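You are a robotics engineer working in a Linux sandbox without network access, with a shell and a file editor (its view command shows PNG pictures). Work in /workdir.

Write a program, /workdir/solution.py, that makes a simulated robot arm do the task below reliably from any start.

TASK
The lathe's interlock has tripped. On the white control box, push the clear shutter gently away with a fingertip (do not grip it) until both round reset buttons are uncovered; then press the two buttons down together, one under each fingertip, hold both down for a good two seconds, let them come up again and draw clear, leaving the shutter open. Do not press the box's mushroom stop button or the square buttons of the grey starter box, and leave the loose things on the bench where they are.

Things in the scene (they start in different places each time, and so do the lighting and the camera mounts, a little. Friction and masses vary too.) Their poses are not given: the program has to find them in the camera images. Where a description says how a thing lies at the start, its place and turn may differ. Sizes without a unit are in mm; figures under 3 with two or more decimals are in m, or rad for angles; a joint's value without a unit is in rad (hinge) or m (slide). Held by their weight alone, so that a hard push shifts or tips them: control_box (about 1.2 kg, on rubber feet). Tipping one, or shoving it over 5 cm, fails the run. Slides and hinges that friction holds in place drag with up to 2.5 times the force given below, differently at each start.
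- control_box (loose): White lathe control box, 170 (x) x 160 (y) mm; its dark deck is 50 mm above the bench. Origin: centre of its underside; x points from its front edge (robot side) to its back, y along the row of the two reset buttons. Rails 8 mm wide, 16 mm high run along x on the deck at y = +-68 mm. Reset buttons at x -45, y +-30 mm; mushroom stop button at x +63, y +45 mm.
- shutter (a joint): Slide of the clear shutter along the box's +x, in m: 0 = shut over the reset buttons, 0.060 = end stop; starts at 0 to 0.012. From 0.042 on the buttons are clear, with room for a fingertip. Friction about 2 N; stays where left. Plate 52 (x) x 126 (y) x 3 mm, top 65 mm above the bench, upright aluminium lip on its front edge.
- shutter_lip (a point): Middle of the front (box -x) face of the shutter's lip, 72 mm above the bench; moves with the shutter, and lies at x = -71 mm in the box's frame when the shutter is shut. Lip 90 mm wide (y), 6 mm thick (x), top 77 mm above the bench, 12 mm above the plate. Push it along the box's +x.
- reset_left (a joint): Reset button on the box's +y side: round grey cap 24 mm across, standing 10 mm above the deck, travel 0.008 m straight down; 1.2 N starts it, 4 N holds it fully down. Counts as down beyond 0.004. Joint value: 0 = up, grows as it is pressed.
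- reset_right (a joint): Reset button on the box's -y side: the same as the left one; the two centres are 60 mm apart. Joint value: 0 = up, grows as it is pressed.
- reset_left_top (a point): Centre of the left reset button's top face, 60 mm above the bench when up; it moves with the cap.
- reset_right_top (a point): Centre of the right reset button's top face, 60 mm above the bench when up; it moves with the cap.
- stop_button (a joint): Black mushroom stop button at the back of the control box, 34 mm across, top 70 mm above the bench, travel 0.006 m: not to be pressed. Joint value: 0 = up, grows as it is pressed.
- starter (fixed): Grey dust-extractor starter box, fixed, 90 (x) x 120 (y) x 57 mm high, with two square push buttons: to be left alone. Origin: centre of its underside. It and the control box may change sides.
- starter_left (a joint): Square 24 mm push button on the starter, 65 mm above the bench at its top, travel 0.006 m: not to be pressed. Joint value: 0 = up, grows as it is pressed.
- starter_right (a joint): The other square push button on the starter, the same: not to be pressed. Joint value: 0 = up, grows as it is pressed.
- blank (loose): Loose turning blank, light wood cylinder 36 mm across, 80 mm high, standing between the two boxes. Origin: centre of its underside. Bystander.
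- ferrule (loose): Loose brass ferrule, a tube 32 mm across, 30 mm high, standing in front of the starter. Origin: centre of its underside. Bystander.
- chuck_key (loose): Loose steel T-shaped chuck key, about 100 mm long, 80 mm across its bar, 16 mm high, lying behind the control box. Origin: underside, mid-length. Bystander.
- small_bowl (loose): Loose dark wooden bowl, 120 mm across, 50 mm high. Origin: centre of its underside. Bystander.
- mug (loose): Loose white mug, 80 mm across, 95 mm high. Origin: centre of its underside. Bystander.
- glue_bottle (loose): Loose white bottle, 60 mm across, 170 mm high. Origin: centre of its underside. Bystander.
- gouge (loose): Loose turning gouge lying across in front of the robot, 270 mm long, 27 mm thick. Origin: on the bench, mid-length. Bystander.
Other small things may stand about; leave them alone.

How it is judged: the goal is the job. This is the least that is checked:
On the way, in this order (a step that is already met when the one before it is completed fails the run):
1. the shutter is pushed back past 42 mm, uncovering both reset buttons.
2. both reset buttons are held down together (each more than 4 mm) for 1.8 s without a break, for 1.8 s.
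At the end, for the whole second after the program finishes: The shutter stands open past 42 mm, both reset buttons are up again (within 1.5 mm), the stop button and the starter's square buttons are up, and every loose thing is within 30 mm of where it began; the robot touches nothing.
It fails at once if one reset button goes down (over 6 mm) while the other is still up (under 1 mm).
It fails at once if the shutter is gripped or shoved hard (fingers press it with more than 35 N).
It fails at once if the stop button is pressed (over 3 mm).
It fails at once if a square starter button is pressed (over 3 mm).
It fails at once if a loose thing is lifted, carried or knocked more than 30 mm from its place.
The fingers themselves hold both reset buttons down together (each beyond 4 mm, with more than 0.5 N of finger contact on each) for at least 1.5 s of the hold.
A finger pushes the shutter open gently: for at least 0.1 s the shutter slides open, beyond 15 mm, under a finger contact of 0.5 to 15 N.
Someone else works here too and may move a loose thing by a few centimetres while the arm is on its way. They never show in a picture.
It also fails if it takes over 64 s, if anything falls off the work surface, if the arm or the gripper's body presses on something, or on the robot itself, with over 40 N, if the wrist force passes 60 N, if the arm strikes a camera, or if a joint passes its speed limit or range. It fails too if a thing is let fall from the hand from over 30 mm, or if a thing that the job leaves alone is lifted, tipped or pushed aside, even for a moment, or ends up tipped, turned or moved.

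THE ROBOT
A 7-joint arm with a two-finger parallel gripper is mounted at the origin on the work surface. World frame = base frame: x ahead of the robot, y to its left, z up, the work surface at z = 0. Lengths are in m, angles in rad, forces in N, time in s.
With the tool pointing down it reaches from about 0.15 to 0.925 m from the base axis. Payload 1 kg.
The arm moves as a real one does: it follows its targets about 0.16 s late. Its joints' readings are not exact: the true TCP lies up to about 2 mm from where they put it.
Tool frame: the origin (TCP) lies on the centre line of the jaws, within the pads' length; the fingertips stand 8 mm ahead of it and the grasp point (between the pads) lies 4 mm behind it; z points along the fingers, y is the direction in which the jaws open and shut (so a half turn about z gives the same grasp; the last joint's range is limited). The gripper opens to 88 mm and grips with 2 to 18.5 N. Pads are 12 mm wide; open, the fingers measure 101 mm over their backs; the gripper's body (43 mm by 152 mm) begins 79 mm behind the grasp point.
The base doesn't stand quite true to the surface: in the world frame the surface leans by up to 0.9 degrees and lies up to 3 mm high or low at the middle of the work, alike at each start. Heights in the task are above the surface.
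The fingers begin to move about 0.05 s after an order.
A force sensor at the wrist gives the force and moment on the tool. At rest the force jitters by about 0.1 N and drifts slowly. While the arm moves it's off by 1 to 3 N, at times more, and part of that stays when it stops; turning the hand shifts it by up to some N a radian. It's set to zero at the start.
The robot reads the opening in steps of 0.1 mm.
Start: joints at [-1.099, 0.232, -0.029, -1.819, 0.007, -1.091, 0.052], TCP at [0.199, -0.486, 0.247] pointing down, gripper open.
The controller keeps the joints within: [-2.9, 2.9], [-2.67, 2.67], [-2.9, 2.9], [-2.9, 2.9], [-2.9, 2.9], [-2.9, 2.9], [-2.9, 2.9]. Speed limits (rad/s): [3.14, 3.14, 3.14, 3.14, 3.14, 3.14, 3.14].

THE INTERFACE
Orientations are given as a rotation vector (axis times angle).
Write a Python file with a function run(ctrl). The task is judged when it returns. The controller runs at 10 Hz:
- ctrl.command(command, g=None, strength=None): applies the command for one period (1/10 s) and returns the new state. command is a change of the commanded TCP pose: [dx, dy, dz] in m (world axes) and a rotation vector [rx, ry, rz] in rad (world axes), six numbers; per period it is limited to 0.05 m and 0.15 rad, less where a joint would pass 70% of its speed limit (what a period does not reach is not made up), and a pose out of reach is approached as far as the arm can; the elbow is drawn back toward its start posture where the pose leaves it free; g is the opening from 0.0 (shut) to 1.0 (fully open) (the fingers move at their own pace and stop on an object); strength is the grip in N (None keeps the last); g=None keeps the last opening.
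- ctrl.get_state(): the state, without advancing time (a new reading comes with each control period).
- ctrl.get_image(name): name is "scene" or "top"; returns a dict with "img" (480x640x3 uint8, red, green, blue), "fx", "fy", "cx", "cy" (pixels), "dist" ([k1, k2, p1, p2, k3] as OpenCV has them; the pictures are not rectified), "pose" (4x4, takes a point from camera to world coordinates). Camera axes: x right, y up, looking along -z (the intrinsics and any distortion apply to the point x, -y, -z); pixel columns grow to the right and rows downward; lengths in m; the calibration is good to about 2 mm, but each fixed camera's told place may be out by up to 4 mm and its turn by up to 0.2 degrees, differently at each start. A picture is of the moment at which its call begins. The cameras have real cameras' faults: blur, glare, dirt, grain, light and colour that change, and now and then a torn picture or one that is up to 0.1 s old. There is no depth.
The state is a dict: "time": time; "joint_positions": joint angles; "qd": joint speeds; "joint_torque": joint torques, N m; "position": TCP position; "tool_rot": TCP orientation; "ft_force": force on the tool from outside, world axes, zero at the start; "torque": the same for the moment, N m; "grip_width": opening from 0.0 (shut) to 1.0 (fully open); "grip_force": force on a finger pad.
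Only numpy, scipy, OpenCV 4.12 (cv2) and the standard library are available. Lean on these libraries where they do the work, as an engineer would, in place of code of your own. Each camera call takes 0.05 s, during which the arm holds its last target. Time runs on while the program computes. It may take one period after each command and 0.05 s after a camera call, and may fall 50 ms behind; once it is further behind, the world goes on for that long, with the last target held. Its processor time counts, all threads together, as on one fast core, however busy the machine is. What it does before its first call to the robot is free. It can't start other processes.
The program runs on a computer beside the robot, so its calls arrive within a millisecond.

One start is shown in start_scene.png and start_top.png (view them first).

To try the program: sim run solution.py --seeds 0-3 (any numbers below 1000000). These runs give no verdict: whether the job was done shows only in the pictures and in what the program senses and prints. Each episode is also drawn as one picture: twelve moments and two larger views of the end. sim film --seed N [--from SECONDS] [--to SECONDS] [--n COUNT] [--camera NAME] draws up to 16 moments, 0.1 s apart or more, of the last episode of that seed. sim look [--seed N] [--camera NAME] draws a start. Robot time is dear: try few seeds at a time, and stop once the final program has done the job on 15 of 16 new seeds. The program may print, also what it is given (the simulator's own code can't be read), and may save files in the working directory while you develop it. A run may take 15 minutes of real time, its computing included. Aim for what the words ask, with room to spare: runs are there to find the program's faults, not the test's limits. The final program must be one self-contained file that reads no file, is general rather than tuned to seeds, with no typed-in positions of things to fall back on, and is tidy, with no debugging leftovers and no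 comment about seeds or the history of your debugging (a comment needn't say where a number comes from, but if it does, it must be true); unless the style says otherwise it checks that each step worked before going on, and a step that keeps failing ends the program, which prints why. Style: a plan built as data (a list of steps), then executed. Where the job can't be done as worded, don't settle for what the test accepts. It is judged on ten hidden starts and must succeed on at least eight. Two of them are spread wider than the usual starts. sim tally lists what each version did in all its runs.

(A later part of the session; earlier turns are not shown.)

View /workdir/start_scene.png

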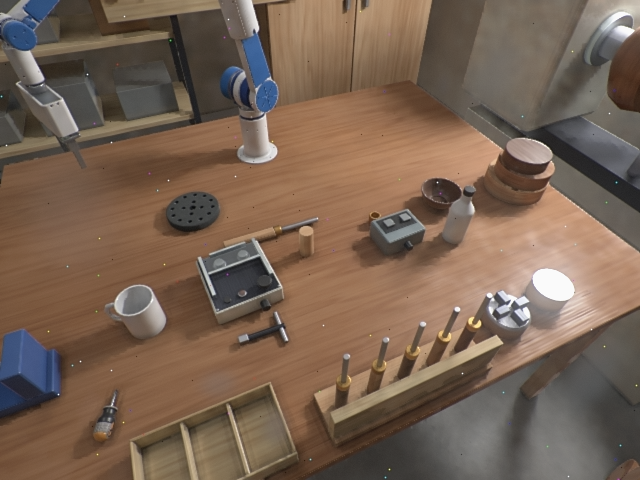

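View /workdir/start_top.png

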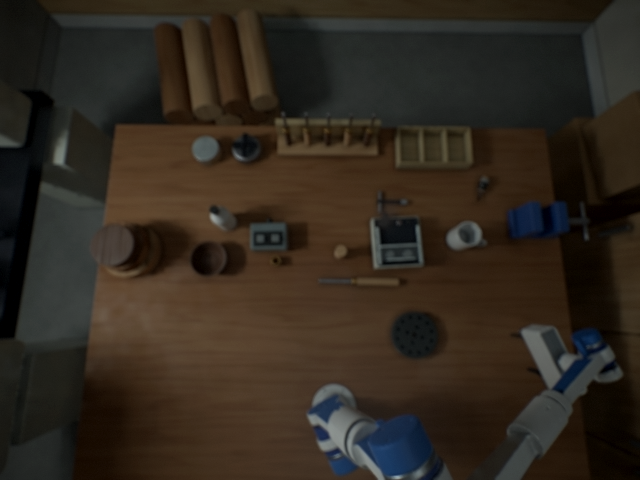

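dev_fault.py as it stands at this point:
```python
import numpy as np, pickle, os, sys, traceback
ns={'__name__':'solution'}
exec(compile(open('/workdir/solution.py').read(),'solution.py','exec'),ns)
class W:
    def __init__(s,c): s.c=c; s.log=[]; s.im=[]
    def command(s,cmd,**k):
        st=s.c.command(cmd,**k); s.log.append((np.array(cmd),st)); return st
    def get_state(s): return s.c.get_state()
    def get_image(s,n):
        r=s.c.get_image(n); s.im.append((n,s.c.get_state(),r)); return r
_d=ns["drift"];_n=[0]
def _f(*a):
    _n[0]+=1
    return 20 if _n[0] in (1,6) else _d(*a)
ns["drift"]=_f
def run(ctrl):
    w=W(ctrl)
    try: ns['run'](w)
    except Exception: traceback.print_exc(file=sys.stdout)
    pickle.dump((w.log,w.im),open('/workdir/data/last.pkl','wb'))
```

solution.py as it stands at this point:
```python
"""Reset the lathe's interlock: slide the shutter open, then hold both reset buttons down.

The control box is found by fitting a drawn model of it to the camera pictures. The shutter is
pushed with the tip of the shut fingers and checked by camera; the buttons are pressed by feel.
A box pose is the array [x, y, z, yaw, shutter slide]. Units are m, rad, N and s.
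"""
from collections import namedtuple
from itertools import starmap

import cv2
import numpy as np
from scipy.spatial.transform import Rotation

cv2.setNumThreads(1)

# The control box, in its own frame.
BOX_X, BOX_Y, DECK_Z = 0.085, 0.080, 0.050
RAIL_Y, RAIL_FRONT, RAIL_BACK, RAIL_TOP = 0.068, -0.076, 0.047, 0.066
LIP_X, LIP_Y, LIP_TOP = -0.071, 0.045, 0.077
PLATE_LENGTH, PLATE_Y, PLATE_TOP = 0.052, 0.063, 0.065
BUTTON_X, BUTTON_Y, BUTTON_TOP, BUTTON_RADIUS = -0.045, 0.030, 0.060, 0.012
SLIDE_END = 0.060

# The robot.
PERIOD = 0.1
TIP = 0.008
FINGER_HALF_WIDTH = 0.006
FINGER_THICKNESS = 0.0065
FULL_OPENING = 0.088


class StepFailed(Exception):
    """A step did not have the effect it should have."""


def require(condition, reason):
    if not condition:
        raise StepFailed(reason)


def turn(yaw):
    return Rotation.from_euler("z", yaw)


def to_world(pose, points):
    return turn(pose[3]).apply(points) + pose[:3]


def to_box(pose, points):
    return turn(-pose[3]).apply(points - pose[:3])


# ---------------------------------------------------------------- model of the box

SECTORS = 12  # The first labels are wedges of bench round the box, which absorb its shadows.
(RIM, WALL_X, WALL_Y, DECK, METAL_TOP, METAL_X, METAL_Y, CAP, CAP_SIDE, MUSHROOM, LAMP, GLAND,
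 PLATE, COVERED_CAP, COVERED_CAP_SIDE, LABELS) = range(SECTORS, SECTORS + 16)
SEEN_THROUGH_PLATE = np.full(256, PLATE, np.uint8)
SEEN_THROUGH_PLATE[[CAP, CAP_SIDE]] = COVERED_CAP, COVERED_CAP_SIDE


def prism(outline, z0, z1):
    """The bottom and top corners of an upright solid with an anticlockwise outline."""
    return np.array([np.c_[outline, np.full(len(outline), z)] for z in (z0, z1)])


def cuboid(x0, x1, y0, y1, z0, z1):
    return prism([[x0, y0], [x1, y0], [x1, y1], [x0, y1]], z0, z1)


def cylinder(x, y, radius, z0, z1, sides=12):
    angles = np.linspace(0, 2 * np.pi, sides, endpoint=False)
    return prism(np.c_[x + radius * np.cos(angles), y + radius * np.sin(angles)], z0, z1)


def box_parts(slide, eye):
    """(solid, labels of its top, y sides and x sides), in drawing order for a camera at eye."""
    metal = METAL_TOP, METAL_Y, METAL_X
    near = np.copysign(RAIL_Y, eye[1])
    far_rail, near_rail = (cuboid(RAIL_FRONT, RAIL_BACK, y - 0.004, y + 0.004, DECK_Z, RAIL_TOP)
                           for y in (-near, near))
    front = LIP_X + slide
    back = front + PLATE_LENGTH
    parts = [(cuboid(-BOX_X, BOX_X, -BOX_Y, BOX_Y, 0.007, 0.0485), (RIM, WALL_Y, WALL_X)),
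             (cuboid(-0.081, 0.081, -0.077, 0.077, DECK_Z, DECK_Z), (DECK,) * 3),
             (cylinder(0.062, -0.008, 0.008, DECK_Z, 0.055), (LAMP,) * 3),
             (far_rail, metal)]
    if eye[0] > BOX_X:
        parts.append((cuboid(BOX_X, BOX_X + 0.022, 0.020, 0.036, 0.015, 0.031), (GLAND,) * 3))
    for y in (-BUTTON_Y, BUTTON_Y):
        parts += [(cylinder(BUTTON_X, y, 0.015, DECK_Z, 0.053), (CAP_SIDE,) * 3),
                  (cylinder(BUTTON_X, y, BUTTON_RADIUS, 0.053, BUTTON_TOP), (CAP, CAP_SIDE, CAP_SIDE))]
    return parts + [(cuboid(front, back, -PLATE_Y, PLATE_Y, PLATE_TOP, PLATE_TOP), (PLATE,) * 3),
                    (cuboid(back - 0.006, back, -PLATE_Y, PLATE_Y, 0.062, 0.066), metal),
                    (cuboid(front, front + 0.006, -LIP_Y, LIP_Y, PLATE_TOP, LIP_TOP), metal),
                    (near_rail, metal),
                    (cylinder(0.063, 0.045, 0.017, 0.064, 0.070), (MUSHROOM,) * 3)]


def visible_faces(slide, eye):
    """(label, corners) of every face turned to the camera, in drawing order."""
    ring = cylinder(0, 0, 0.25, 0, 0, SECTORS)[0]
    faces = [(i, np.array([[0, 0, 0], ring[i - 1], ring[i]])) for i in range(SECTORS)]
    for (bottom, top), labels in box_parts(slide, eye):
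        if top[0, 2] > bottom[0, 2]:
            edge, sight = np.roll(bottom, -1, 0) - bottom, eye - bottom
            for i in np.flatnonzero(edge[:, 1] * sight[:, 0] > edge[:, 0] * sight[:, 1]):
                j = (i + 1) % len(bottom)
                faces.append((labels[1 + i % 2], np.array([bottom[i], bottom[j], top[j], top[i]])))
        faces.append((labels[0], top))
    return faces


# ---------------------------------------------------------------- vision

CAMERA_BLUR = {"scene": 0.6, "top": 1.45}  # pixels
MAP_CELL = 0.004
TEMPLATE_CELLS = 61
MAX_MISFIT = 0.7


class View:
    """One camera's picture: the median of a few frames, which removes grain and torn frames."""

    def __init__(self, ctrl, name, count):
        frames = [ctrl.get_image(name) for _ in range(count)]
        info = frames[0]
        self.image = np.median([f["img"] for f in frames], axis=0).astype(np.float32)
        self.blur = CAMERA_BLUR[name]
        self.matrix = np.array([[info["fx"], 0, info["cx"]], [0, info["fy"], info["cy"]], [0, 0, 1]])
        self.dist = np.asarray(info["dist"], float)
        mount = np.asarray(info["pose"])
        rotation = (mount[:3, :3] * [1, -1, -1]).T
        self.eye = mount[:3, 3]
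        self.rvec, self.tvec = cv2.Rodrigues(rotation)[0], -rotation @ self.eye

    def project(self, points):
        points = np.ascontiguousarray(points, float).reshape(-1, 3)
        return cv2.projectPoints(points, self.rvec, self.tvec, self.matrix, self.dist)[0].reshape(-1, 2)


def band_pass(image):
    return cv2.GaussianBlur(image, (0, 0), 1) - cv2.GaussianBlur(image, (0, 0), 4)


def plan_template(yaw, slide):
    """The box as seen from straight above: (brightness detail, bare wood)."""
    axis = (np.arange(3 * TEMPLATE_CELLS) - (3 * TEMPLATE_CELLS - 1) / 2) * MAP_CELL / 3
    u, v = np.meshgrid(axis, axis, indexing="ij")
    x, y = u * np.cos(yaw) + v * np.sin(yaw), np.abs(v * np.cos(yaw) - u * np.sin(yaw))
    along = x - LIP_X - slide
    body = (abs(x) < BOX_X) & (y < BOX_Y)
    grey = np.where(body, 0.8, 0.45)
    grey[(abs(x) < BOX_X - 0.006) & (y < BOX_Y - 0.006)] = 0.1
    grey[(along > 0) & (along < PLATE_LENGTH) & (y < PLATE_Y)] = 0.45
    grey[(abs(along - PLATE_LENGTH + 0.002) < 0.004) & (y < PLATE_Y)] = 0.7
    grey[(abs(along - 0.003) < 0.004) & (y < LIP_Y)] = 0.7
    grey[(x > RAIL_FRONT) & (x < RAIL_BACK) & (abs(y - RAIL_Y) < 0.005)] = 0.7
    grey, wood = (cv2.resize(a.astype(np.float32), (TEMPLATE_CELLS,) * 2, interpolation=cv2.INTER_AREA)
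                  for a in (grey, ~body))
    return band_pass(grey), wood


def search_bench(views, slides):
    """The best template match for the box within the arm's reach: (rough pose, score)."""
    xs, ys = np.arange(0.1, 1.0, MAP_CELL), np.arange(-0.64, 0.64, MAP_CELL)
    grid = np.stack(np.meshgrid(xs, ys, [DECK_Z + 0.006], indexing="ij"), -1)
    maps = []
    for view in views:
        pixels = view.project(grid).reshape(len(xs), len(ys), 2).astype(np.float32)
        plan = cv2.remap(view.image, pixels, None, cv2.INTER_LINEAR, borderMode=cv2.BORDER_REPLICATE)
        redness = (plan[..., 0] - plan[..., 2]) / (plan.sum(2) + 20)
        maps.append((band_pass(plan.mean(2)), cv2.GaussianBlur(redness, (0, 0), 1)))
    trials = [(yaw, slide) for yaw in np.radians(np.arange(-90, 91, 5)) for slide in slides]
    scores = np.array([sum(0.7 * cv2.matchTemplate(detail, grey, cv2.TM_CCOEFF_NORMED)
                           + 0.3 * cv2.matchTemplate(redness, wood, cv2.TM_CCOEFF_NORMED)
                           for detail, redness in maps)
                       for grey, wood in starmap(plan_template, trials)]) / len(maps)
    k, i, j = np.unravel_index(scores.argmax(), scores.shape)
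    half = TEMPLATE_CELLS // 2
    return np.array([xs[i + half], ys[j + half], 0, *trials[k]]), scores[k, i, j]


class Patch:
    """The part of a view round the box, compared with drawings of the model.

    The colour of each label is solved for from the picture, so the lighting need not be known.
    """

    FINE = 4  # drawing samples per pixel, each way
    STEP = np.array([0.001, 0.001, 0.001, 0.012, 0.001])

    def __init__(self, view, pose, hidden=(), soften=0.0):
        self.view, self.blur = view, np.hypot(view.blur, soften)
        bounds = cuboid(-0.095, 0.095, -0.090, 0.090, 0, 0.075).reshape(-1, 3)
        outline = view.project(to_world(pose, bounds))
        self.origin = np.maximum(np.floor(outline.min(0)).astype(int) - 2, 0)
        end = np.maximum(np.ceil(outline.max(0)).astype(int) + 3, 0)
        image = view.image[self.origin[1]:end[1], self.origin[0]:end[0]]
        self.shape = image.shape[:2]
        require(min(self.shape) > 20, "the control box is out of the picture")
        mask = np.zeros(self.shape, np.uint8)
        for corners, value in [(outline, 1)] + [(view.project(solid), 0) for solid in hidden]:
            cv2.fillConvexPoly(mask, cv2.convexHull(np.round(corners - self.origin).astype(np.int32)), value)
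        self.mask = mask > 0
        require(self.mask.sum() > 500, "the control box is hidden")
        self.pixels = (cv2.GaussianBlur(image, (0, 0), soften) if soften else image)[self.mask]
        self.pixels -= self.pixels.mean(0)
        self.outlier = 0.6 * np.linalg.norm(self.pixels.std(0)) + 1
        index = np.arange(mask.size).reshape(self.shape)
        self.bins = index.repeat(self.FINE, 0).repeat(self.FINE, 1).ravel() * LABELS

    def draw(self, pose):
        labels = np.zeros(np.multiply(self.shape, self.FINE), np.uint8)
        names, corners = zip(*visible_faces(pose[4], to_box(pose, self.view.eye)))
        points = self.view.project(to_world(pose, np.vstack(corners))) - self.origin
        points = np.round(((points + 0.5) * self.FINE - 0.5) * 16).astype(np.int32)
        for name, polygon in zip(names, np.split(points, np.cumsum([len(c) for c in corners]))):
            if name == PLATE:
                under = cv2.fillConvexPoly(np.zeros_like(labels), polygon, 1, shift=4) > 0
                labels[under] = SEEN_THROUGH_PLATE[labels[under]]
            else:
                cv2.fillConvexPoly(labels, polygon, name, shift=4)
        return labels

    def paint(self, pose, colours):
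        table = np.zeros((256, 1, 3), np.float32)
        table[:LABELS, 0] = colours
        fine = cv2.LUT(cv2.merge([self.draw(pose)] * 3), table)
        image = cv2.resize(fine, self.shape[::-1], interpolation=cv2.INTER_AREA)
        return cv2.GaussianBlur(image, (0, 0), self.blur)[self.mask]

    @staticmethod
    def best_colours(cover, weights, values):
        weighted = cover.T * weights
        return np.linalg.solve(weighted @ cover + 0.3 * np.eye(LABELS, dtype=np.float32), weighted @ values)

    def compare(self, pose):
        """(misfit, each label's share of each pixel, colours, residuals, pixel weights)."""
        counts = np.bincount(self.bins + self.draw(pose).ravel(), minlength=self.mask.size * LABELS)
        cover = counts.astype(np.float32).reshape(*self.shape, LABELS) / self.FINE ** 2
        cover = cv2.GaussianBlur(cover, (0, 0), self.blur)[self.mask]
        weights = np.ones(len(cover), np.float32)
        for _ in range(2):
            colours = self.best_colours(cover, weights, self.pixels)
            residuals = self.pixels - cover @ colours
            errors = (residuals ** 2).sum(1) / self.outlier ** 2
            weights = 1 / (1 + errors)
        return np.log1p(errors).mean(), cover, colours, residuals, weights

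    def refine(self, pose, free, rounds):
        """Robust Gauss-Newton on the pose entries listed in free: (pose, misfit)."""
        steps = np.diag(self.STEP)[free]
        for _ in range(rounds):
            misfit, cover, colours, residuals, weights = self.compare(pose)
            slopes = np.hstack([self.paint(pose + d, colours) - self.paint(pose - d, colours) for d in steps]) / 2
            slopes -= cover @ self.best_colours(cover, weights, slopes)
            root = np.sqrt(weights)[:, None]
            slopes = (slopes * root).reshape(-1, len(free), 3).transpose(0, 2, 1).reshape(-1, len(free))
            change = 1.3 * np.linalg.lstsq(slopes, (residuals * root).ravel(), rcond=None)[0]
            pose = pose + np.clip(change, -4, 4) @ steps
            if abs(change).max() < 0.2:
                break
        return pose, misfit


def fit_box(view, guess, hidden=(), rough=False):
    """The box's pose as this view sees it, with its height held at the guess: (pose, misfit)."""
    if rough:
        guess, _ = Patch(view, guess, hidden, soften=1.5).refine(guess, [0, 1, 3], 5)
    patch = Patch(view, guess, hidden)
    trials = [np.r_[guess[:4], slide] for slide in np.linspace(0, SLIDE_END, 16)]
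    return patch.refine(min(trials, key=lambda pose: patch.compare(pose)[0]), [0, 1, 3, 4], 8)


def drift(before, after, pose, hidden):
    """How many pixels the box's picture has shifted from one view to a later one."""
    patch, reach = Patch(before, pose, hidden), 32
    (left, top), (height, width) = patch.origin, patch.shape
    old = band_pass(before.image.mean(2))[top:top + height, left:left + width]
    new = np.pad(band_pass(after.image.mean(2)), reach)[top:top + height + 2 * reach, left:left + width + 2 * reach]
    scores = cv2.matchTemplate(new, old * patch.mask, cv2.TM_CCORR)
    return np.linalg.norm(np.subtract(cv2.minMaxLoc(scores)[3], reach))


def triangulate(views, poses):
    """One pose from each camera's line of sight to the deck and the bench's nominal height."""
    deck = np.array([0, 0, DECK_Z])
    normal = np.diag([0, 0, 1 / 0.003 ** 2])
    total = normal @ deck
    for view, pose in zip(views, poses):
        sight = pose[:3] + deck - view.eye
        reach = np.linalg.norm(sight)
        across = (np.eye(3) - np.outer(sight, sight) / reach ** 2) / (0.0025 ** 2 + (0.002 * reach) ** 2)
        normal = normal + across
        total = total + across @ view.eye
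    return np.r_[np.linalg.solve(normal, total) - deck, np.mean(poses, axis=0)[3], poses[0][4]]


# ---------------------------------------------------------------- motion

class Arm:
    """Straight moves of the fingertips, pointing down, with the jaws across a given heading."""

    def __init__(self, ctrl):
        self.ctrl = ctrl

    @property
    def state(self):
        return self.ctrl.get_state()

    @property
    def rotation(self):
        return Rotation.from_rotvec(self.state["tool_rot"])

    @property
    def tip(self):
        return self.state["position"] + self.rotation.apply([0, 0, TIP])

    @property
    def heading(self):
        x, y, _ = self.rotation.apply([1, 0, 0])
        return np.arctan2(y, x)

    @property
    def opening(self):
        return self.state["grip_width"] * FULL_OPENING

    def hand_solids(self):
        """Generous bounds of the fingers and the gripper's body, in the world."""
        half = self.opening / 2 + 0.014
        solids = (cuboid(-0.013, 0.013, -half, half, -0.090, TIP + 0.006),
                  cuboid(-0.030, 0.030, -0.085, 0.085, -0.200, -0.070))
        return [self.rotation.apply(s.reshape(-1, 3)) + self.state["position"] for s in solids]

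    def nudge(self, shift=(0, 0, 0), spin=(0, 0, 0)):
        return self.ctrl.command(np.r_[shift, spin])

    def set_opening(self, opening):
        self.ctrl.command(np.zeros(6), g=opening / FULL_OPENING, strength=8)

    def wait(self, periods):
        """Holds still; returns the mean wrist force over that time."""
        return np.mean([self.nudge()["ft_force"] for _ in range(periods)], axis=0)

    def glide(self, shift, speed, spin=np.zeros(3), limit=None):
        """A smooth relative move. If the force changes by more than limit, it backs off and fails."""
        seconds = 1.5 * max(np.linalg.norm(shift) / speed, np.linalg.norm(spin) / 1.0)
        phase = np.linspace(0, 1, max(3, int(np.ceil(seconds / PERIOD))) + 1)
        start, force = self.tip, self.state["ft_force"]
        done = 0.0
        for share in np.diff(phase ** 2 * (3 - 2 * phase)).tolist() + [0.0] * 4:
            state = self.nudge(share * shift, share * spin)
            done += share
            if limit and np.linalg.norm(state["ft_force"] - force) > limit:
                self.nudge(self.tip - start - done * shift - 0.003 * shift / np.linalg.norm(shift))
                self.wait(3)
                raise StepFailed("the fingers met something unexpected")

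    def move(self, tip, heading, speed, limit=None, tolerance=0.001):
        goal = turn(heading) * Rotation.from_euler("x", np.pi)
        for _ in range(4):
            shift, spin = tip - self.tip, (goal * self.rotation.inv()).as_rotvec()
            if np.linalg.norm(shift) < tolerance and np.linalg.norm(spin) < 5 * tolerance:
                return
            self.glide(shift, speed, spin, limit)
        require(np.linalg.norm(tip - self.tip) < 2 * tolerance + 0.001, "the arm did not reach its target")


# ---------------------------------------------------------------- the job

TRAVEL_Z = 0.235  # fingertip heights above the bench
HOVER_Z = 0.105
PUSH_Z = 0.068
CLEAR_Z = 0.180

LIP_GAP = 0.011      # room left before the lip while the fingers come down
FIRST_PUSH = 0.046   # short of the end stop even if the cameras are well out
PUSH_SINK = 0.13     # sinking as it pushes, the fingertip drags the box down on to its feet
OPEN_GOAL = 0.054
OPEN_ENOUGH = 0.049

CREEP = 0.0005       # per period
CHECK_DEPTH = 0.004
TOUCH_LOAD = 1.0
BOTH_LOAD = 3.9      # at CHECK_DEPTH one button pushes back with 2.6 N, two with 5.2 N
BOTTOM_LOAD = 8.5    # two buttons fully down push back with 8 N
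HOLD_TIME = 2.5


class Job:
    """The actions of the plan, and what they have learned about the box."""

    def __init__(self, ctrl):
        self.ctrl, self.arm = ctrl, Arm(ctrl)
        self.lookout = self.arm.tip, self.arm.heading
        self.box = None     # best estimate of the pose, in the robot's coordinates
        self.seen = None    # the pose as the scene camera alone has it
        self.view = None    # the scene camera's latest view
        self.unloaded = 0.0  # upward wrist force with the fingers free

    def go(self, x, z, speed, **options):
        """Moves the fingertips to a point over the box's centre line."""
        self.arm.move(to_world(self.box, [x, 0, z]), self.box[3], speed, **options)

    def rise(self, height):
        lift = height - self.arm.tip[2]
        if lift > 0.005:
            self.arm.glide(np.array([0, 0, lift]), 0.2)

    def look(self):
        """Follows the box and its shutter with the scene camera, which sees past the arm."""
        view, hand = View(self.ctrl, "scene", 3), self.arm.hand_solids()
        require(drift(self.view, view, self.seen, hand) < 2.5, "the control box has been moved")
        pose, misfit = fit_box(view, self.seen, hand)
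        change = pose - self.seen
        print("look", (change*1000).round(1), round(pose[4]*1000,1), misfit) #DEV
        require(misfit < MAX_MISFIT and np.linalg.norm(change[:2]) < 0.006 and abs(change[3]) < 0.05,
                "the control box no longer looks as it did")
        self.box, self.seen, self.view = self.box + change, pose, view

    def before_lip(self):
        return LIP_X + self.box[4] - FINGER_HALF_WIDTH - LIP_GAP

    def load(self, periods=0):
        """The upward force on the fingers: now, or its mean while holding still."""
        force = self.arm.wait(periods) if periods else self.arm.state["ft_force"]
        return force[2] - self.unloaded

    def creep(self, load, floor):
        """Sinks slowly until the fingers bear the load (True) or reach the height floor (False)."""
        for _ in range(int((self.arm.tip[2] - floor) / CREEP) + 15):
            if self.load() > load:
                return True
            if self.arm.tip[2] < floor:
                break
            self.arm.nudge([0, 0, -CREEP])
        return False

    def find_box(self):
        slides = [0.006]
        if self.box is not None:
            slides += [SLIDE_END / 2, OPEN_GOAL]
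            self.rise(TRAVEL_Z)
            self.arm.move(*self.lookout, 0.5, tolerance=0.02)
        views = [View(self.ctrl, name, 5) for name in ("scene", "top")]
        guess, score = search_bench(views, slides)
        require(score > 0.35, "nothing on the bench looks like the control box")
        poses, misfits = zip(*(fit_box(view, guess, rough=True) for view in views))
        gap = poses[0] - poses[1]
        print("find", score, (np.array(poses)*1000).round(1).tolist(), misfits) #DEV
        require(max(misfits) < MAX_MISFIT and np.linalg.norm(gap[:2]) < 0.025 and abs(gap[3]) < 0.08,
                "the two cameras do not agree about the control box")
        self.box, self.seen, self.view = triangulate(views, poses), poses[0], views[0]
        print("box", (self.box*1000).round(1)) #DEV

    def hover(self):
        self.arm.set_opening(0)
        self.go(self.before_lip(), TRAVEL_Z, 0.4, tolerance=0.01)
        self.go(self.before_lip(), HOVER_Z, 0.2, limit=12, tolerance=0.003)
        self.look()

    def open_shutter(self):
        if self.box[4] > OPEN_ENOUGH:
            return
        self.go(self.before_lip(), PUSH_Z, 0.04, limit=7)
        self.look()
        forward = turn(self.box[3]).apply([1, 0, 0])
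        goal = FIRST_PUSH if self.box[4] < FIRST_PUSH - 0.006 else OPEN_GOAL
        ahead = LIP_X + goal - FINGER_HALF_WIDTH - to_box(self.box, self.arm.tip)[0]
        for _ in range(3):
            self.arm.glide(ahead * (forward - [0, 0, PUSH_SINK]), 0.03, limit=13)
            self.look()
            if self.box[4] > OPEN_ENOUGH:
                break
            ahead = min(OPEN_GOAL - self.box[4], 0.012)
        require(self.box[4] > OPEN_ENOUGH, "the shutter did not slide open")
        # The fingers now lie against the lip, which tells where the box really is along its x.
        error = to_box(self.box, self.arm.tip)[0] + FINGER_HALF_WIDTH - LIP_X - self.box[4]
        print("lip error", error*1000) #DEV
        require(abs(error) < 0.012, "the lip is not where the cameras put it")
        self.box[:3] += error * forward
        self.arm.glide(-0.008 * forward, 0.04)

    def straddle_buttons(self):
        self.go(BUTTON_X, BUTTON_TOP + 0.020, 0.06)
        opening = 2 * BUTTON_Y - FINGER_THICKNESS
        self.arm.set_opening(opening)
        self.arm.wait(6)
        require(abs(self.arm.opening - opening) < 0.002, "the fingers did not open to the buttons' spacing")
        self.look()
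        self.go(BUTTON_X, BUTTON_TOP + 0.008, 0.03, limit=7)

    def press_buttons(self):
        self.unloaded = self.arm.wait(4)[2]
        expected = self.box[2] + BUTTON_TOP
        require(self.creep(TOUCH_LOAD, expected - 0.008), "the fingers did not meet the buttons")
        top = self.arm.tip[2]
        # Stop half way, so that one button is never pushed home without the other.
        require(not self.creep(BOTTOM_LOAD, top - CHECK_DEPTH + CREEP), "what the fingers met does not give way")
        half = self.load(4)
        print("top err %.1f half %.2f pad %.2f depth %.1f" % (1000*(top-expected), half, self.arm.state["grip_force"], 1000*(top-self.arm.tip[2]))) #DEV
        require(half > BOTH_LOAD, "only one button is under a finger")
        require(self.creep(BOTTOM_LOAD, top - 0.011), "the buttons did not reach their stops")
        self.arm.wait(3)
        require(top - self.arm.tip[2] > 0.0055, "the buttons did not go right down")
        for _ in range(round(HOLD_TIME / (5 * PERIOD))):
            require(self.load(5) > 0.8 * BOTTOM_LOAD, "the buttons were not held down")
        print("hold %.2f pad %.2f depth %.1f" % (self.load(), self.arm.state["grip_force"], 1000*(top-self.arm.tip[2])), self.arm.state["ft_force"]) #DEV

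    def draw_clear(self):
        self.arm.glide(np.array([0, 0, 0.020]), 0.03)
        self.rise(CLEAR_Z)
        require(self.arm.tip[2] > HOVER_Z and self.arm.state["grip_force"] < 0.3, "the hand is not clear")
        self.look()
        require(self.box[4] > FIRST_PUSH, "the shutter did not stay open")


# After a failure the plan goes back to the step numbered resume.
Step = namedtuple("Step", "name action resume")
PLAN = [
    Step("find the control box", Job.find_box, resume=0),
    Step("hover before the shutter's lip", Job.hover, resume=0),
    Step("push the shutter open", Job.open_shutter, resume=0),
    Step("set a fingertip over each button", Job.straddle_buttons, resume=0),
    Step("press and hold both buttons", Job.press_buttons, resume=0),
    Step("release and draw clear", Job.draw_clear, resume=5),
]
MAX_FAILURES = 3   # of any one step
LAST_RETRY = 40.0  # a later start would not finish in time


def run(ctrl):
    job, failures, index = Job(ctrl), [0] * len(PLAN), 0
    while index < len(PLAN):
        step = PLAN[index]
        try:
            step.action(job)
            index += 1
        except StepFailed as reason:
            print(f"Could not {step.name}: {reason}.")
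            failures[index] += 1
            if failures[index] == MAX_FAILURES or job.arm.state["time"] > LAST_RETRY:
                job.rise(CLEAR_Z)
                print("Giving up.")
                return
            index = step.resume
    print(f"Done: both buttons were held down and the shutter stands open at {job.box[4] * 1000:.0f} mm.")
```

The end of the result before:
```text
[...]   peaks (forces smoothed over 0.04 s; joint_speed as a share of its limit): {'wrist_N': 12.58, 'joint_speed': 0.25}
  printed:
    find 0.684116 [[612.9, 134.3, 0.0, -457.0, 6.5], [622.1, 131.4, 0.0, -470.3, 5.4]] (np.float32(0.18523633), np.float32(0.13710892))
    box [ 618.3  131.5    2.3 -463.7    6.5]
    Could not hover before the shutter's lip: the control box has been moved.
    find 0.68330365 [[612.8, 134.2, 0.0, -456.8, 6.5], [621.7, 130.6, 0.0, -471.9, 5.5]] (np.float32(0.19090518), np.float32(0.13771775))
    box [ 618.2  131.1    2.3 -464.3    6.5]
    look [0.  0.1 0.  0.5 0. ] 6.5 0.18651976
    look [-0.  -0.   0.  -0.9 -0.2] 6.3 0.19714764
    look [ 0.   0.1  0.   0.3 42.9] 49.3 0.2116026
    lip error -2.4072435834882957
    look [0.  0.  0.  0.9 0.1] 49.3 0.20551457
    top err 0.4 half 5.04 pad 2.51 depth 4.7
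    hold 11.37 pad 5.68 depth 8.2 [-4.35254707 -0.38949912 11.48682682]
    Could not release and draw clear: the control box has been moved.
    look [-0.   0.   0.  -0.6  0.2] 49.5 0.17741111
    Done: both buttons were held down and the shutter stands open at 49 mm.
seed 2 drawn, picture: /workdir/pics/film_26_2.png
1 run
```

```bash
cd /workdir; sed -i '/#DEV/d' solution.py; python3 - <<'E'
s=open('solution.py').read()
s=s.replace("which removes grain and torn frames","which suppresses grain and torn frames")
s=s.replace("LAST_RETRY = 40.0","LAST_RETRY = 38.0")
s=s.replace('''        half = self.load(4)
        require(half > BOTH_LOAD,''','''        require(self.load(4) > BOTH_LOAD,''')
s=s.replace('''        require(top - self.arm.tip[2] > 0.0055,''','''        depth = top - self.arm.tip[2]
        require(depth > 0.0055,''')
s=s.replace('''"the buttons were not held down")
''','''"the buttons were not held down")
        print(f"Held both buttons {depth * 1000:.1f} mm down with {self.load():.1f} N for {HOLD_TIME} s.")
''')
s=s.replace("Done: both buttons were held down and the shutter stands open at","Done: the hand is clear and the shutter stands open at")
s=s.replace('''        self.box = None     # best estimate of the pose, in the robot's coordinates
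        self.seen = None    # the pose as the scene camera alone has it
        self.view = None    # the''','''        self.box = None      # best estimate of the pose, in the robot's coordinates
        self.seen = None     # the pose as the scene camera alone has it
        self.view = None     # the''')
s=s.replace("PUSH_SINK = 0.13     # sinking as it pushes, the fingertip drags the box down on to its feet","PUSH_SINK = 0.13     # downward slope of the push: finger friction then holds the box down")
open('solution.py','w').write(s)
E
sed -i 's/in (1,6)/in (5,)/' dev_fault.py; sim run dev_fault.py --seeds 3; sed -n '/- the job/,$p' solution.py
```

```text
seed 3: ran (41.82 s, 3.22 s of it while the program computed)
  peaks (forces smoothed over 0.04 s; joint_speed as a share of its limit): {'wrist_N': 12.15, 'joint_speed': 0.14}
  printed:
    Could not set a fingertip over each button: the control box has been moved.
    Held both buttons 7.7 mm down with 11.6 N for 2.5 s.
    Done: the hand is clear and the shutter stands open at 54 mm.
seed 3 drawn, picture: /workdir/pics/film_27_3.png
1 run
# ---------------------------------------------------------------- the job

TRAVEL_Z = 0.235  # fingertip heights above the bench
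HOVER_Z = 0.105
PUSH_Z = 0.068
CLEAR_Z = 0.180

LIP_GAP = 0.011      # room left before the lip while the fingers come down
FIRST_PUSH = 0.046   # short of the end stop even if the cameras are well out
PUSH_SINK = 0.13     # downward slope of the push: finger friction then holds the box down
OPEN_GOAL = 0.054
OPEN_ENOUGH = 0.049

CREEP = 0.0005       # per period
CHECK_DEPTH = 0.004
TOUCH_LOAD = 1.0
BOTH_LOAD = 3.9      # at CHECK_DEPTH one button pushes back with 2.6 N, two with 5.2 N
BOTTOM_LOAD = 8.5    # two buttons fully down push back with 8 N
HOLD_TIME = 2.5


class Job:
    """The actions of the plan, and what they have learned about the box."""

    def __init__(self, ctrl):
        self.ctrl, self.arm = ctrl, Arm(ctrl)
        self.lookout = self.arm.tip, self.arm.heading
        self.box = None      # best estimate of the pose, in the robot's coordinates
        self.seen = None     # the pose as the scene camera alone has it
        self.view = None     # the scene camera's latest view
        self.unloaded = 0.0  # upward wrist force with the fingers free

    def go(self, x, z, speed, **options):
        """Moves the fingertips to a point over the box's centre line."""
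        self.arm.move(to_world(self.box, [x, 0, z]), self.box[3], speed, **options)

    def rise(self, height):
        lift = height - self.arm.tip[2]
        if lift > 0.005:
            self.arm.glide(np.array([0, 0, lift]), 0.2)

    def look(self):
        """Follows the box and its shutter with the scene camera, which sees past the arm."""
        view, hand = View(self.ctrl, "scene", 3), self.arm.hand_solids()
        require(drift(self.view, view, self.seen, hand) < 2.5, "the control box has been moved")
        pose, misfit = fit_box(view, self.seen, hand)
        change = pose - self.seen
        require(misfit < MAX_MISFIT and np.linalg.norm(change[:2]) < 0.006 and abs(change[3]) < 0.05,
                "the control box no longer looks as it did")
        self.box, self.seen, self.view = self.box + change, pose, view

    def before_lip(self):
        return LIP_X + self.box[4] - FINGER_HALF_WIDTH - LIP_GAP

    def load(self, periods=0):
        """The upward force on the fingers: now, or its mean while holding still."""
        force = self.arm.wait(periods) if periods else self.arm.state["ft_force"]
        return force[2] - self.unloaded

    def creep(self, load, floor):
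        """Sinks slowly until the fingers bear the load (True) or reach the height floor (False)."""
        for _ in range(int((self.arm.tip[2] - floor) / CREEP) + 15):
            if self.load() > load:
                return True
            if self.arm.tip[2] < floor:
                break
            self.arm.nudge([0, 0, -CREEP])
        return False

    def find_box(self):
        slides = [0.006]
        if self.box is not None:
            slides += [SLIDE_END / 2, OPEN_GOAL]
            self.rise(TRAVEL_Z)
            self.arm.move(*self.lookout, 0.5, tolerance=0.02)
        views = [View(self.ctrl, name, 5) for name in ("scene", "top")]
        guess, score = search_bench(views, slides)
        require(score > 0.35, "nothing on the bench looks like the control box")
        poses, misfits = zip(*(fit_box(view, guess, rough=True) for view in views))
        gap = poses[0] - poses[1]
        require(max(misfits) < MAX_MISFIT and np.linalg.norm(gap[:2]) < 0.025 and abs(gap[3]) < 0.08,
                "the two cameras do not agree about the control box")
        self.box, self.seen, self.view = triangulate(views, poses), poses[0], views[0]

    def hover(self):
        self.arm.set_opening(0)
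        self.go(self.before_lip(), TRAVEL_Z, 0.4, tolerance=0.01)
        self.go(self.before_lip(), HOVER_Z, 0.2, limit=12, tolerance=0.003)
        self.look()

    def open_shutter(self):
        if self.box[4] > OPEN_ENOUGH:
            return
        self.go(self.before_lip(), PUSH_Z, 0.04, limit=7)
        self.look()
        forward = turn(self.box[3]).apply([1, 0, 0])
        goal = FIRST_PUSH if self.box[4] < FIRST_PUSH - 0.006 else OPEN_GOAL
        ahead = LIP_X + goal - FINGER_HALF_WIDTH - to_box(self.box, self.arm.tip)[0]
        for _ in range(3):
            self.arm.glide(ahead * (forward - [0, 0, PUSH_SINK]), 0.03, limit=13)
            self.look()
            if self.box[4] > OPEN_ENOUGH:
                break
            ahead = min(OPEN_GOAL - self.box[4], 0.012)
        require(self.box[4] > OPEN_ENOUGH, "the shutter did not slide open")
        # The fingers now lie against the lip, which tells where the box really is along its x.
        error = to_box(self.box, self.arm.tip)[0] + FINGER_HALF_WIDTH - LIP_X - self.box[4]
        require(abs(error) < 0.012, "the lip is not where the cameras put it")
        self.box[:3] += error * forward
        self.arm.glide(-0.008 * forward, 0.04)

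    def straddle_buttons(self):
        self.go(BUTTON_X, BUTTON_TOP + 0.020, 0.06)
        opening = 2 * BUTTON_Y - FINGER_THICKNESS
        self.arm.set_opening(opening)
        self.arm.wait(6)
        require(abs(self.arm.opening - opening) < 0.002, "the fingers did not open to the buttons' spacing")
        self.look()
        self.go(BUTTON_X, BUTTON_TOP + 0.008, 0.03, limit=7)

    def press_buttons(self):
        self.unloaded = self.arm.wait(4)[2]
        expected = self.box[2] + BUTTON_TOP
        require(self.creep(TOUCH_LOAD, expected - 0.008), "the fingers did not meet the buttons")
        top = self.arm.tip[2]
        # Stop half way, so that one button is never pushed home without the other.
        require(not self.creep(BOTTOM_LOAD, top - CHECK_DEPTH + CREEP), "what the fingers met does not give way")
        require(self.load(4) > BOTH_LOAD, "only one button is under a finger")
        require(self.creep(BOTTOM_LOAD, top - 0.011), "the buttons did not reach their stops")
        self.arm.wait(3)
        depth = top - self.arm.tip[2]
        require(depth > 0.0055, "the buttons did not go right down")
        for _ in range(round(HOLD_TIME / (5 * PERIOD))):
            require(self.load(5) > 0.8 * BOTTOM_LOAD, "the buttons were not held down")
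        print(f"Held both buttons {depth * 1000:.1f} mm down with {self.load():.1f} N for {HOLD_TIME} s.")

    def draw_clear(self):
        self.arm.glide(np.array([0, 0, 0.020]), 0.03)
        self.rise(CLEAR_Z)
        require(self.arm.tip[2] > HOVER_Z and self.arm.state["grip_force"] < 0.3, "the hand is not clear")
        self.look()
        require(self.box[4] > FIRST_PUSH, "the shutter did not stay open")


# After a failure the plan goes back to the step numbered resume.
Step = namedtuple("Step", "name action resume")
PLAN = [
    Step("find the control box", Job.find_box, resume=0),
    Step("hover before the shutter's lip", Job.hover, resume=0),
    Step("push the shutter open", Job.open_shutter, resume=0),
    Step("set a fingertip over each button", Job.straddle_buttons, resume=0),
    Step("press and hold both buttons", Job.press_buttons, resume=0),
    Step("release and draw clear", Job.draw_clear, resume=5),
]
MAX_FAILURES = 3   # of any one step
LAST_RETRY = 38.0  # a later start would not finish in time


def run(ctrl):
    job, failures, index = Job(ctrl), [0] * len(PLAN), 0
    while index < len(PLAN):
        step = PLAN[index]
        try:
            step.action(job)
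            index += 1
        except StepFailed as reason:
            print(f"Could not {step.name}: {reason}.")
            failures[index] += 1
            if failures[index] == MAX_FAILURES or job.arm.state["time"] > LAST_RETRY:
                job.rise(CLEAR_Z)
                print("Giving up.")
                return
            index = step.resume
    print(f"Done: the hand is clear and the shutter stands open at {job.box[4] * 1000:.0f} mm.")
```

```bash
cd /workdir; cat > nz.py <<'E'
import pickle,sys,numpy as np
for s in sys.argv[1:]:
    log,im=pickle.load(open(f'data/r{s}.pkl','rb'))
    i=[k for k,(c,st) in enumerate(log) if c[2]==-0.0005 and st['grip_force']==0]
    z=np.mean([st['ft_force'][2] for c,st in log[i[0]-4:i[0]]]);f=np.array([log[k][1]['ft_force'][2] for k in i])-z
    print(s,len(f),f.mean().round(2),f.std().round(2),f.max().round(2))
E
python3 nz.py 0 1 6 8 11 20 21 22 23 24 25; sim run solution.py --seeds 100-107 | grep -v printed
```

```text
0 15 -0.1 0.19 0.3
1 13 0.11 0.16 0.48
6 12 -0.13 0.2 0.15
8 9 -0.22 0.16 0.06
11 10 -0.09 0.31 0.52
20 23 0.04 0.2 0.53
21 13 -0.01 0.2 0.43
22 22 -0.06 0.14 0.19
23 15 0.18 0.16 0.39
24 20 -0.05 0.2 0.34
25 11 0.08 0.18 0.33
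seed 100: ran (27.7 s, 1.5 s of it while the program computed)
  peaks (forces smoothed over 0.04 s; joint_speed as a share of its limit): {'wrist_N': 11.99, 'joint_speed': 0.19}
    Held both buttons 7.8 mm down with 10.6 N for 2.5 s.
    Done: the hand is clear and the shutter stands open at 54 mm.
seed 101: ran (26.27 s, 1.42 s of it while the program computed)
  peaks (forces smoothed over 0.04 s; joint_speed as a share of its limit): {'wrist_N': 12.79, 'joint_speed': 0.13}
    Held both buttons 8.1 mm down with 11.6 N for 2.5 s.
    Done: the hand is clear and the shutter stands open at 50 mm.
seed 102: ran (29.42 s, 1.52 s of it while the program computed)
  peaks (forces smoothed over 0.04 s; joint_speed as a share of its limit): {'wrist_N': 12.78, 'joint_speed': 0.19}
    Held both buttons 7.9 mm down with 11.6 N for 2.5 s.
    Done: the hand is clear and the shutter stands open at 54 mm.
seed 103: ran (27.23 s, 1.88 s of it while the program computed)
  peaks (forces smoothed over 0.04 s; joint_speed as a share of its limit): {'wrist_N': 13.98, 'joint_speed': 0.15}
    Held both buttons 7.9 mm down with 13.3 N for 2.5 s.
    Done: the hand is clear and the shutter stands open at 49 mm.
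seed 104: ran (26.93 s, 1.23 s of it while the program computed)
  peaks (forces smoothed over 0.04 s; joint_speed as a share of its limit): {'wrist_N': 12.51, 'joint_speed': 0.2}
    Held both buttons 7.4 mm down with 11.1 N for 2.5 s.
    Done: the hand is clear and the shutter stands open at 54 mm.
seed 105: ran (27.82 s, 1.32 s of it while the program computed)
  peaks (forces smoothed over 0.04 s; joint_speed as a share of its limit): {'wrist_N': 12.34, 'joint_speed': 0.19}
    Held both buttons 7.4 mm down with 10.7 N for 2.5 s.
    Done: the hand is clear and the shutter stands open at 54 mm.
seed 106: ran (27.57 s, 1.48 s of it while the program computed)
  peaks (forces smoothed over 0.04 s; joint_speed as a share of its limit): {'wrist_N': 11.38, 'joint_speed': 0.13}
    Held both buttons 8.0 mm down with 11.0 N for 2.5 s.
    Done: the hand is clear and the shutter stands open at 54 mm.
seed 107: ran (26.41 s, 1.36 s of it while the program computed)
  peaks (forces smoothed over 0.04 s; joint_speed as a share of its limit): {'wrist_N': 12.5, 'joint_speed': 0.2}
    Held both buttons 8.3 mm down with 11.2 N for 2.5 s.
    Done: the hand is clear and the shutter stands open at 51 mm.
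seed 100 drawn, picture: /workdir/pics/film_35_100.png
seed 101 drawn, picture: /workdir/pics/film_35_101.png
seed 102 drawn, picture: /workdir/pics/film_35_102.png
seed 103 drawn, picture: /workdir/pics/film_35_103.png
seed 104 drawn, picture: /workdir/pics/film_35_104.png
seed 105 drawn, picture: /workdir/pics/film_35_105.png
seed 106 drawn, picture: /workdir/pics/film_35_106.png
seed 107 drawn, picture: /workdir/pics/film_35_107.png
8 run
```

```bash
cd /workdir; sim run solution.py --seeds 108-115 | grep -v -e 'printed' -e drawn; sim tally; python3 - <<'E'
import cv2,glob,numpy as np
o=[]
for s in range(100,116):
    im=cv2.imread(sorted(glob.glob(f'pics/film_*_{s}.png'))[-1])
    a=cv2.resize(im[:225,:300],(600,450),interpolation=cv2.INTER_CUBIC);b=im[675:,600:]
    c=np.hstack([a[110:380,90:570],b[110:380,90:570]]).copy();cv2.putText(c,str(s),(5,25),0,.8,(0,255,0),2);o.append(c)
cv2.imwrite('ends.png',np.vstack([np.hstack(o[i:i+2]) for i in range(0,16,2)]))
E
```

View /workdir/ends.png

```text
seed 108: ran (27.12 s, 1.23 s of it while the program computed)
  peaks (forces smoothed over 0.04 s; joint_speed as a share of its limit): {'wrist_N': 12.84, 'joint_speed': 0.18}
    Held both buttons 8.2 mm down with 11.1 N for 2.5 s.
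    Done: the hand is clear and the shutter stands open at 54 mm.
seed 109: ran (26.7 s, 1.1 s of it while the program computed)
  peaks (forces smoothed over 0.04 s; joint_speed as a share of its limit): {'wrist_N': 12.64, 'joint_speed': 0.15}
    Held both buttons 8.3 mm down with 11.8 N for 2.5 s.
    Done: the hand is clear and the shutter stands open at 54 mm.
seed 110: ran (26.82 s, 1.22 s of it while the program computed)
  peaks (forces smoothed over 0.04 s; joint_speed as a share of its limit): {'wrist_N': 12.36, 'joint_speed': 0.14}
    Held both buttons 8.2 mm down with 11.4 N for 2.5 s.
    Done: the hand is clear and the shutter stands open at 54 mm.
seed 111: ran (27.62 s, 1.43 s of it while the program computed)
  peaks (forces smoothed over 0.04 s; joint_speed as a share of its limit): {'wrist_N': 14.16, 'joint_speed': 0.21}
    Held both buttons 8.3 mm down with 13.2 N for 2.5 s.
    Done: the hand is clear and the shutter stands open at 53 mm.
seed 112: ran (27.35 s, 1.35 s of it while the program computed)
  peaks (forces smoothed over 0.04 s; joint_speed as a share of its limit): {'wrist_N': 13.6, 'joint_speed': 0.21}
    Held both buttons 7.9 mm down with 12.5 N for 2.5 s.
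    Done: the hand is clear and the shutter stands open at 54 mm.
seed 113: ran (27.45 s, 1.45 s of it while the program computed)
  peaks (forces smoothed over 0.04 s; joint_speed as a share of its limit): {'wrist_N': 13.37, 'joint_speed': 0.2}
    Held both buttons 8.2 mm down with 11.9 N for 2.5 s.
    Done: the hand is clear and the shutter stands open at 54 mm.
seed 114: ran (27.73 s, 1.83 s of it while the program computed)
  peaks (forces smoothed over 0.04 s; joint_speed as a share of its limit): {'wrist_N': 13.46, 'joint_speed': 0.14}
    Held both buttons 8.1 mm down with 13.0 N for 2.5 s.
    Done: the hand is clear and the shutter stands open at 54 mm.
seed 115: ran (27.29 s, 1.14 s of it while the program computed)
  peaks (forces smoothed over 0.04 s; joint_speed as a share of its limit): {'wrist_N': 12.34, 'joint_speed': 0.14}
    Held both buttons 7.8 mm down with 11.6 N for 2.5 s.
    Done: the hand is clear and the shutter stands open at 49 mm.
8 run
version 1, cap.py: 2 runs, on seeds 0-1; peak wrist force 0 N, highest fall 0 mm, largest shift of a thing to be left alone 0 mm
version 2, cap.py: 10 runs, on seeds 2-11; peak wrist force 0 N, highest fall 0 mm, largest shift of a thing to be left alone 0 mm
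version 3, dev.py: 13 runs, on seeds 0-1,6,8,11,20-25; peak wrist force 14 N, highest fall 0 mm, largest shift of a thing to be left alone 0 mm
version 4, dev_fault.py: 1 runs, on seeds 2; peak wrist force 13 N, highest fall 0 mm, largest shift of a thing to be left alone 0 mm
version 5, dev_fault.py: 1 runs, on seeds 3; peak wrist force 12 N, highest fall 0 mm, largest shift of a thing to be left alone 0 mm
version 6, solution.py as it stands: 16 runs, on seeds 100-115; peak wrist force 14 N, highest fall 0 mm, largest shift of a thing to be left alone 0 mm
```

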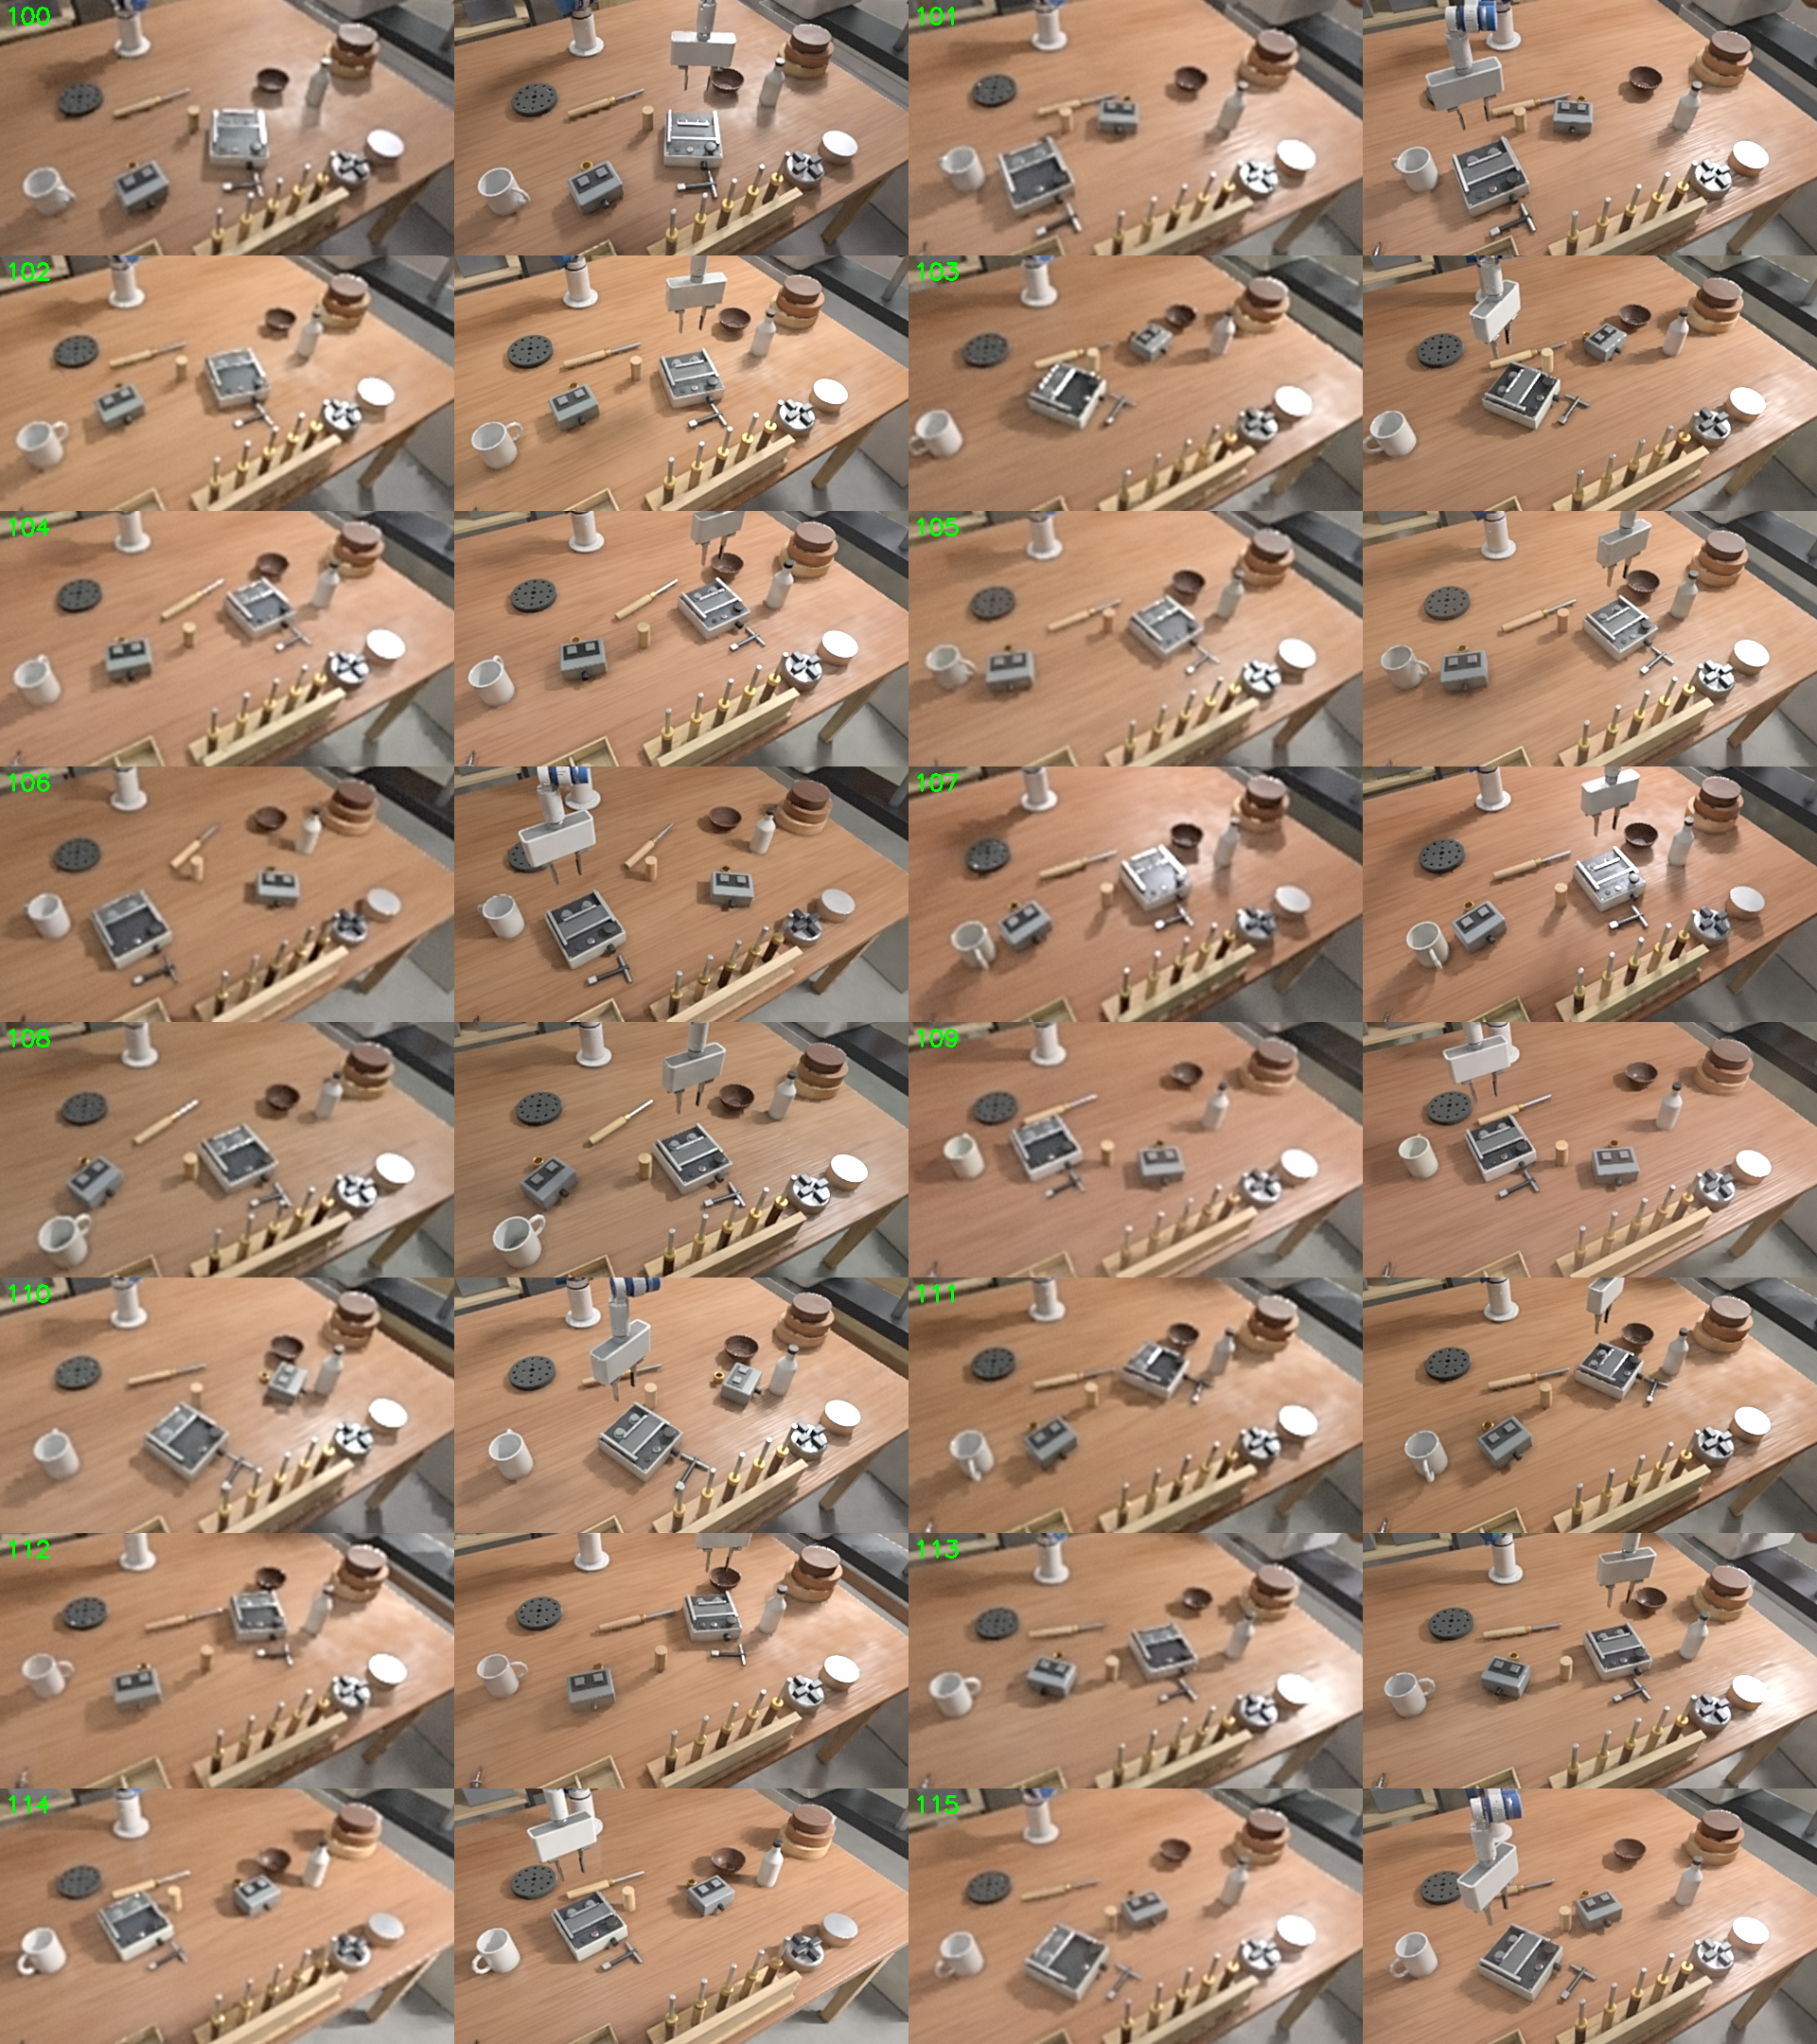

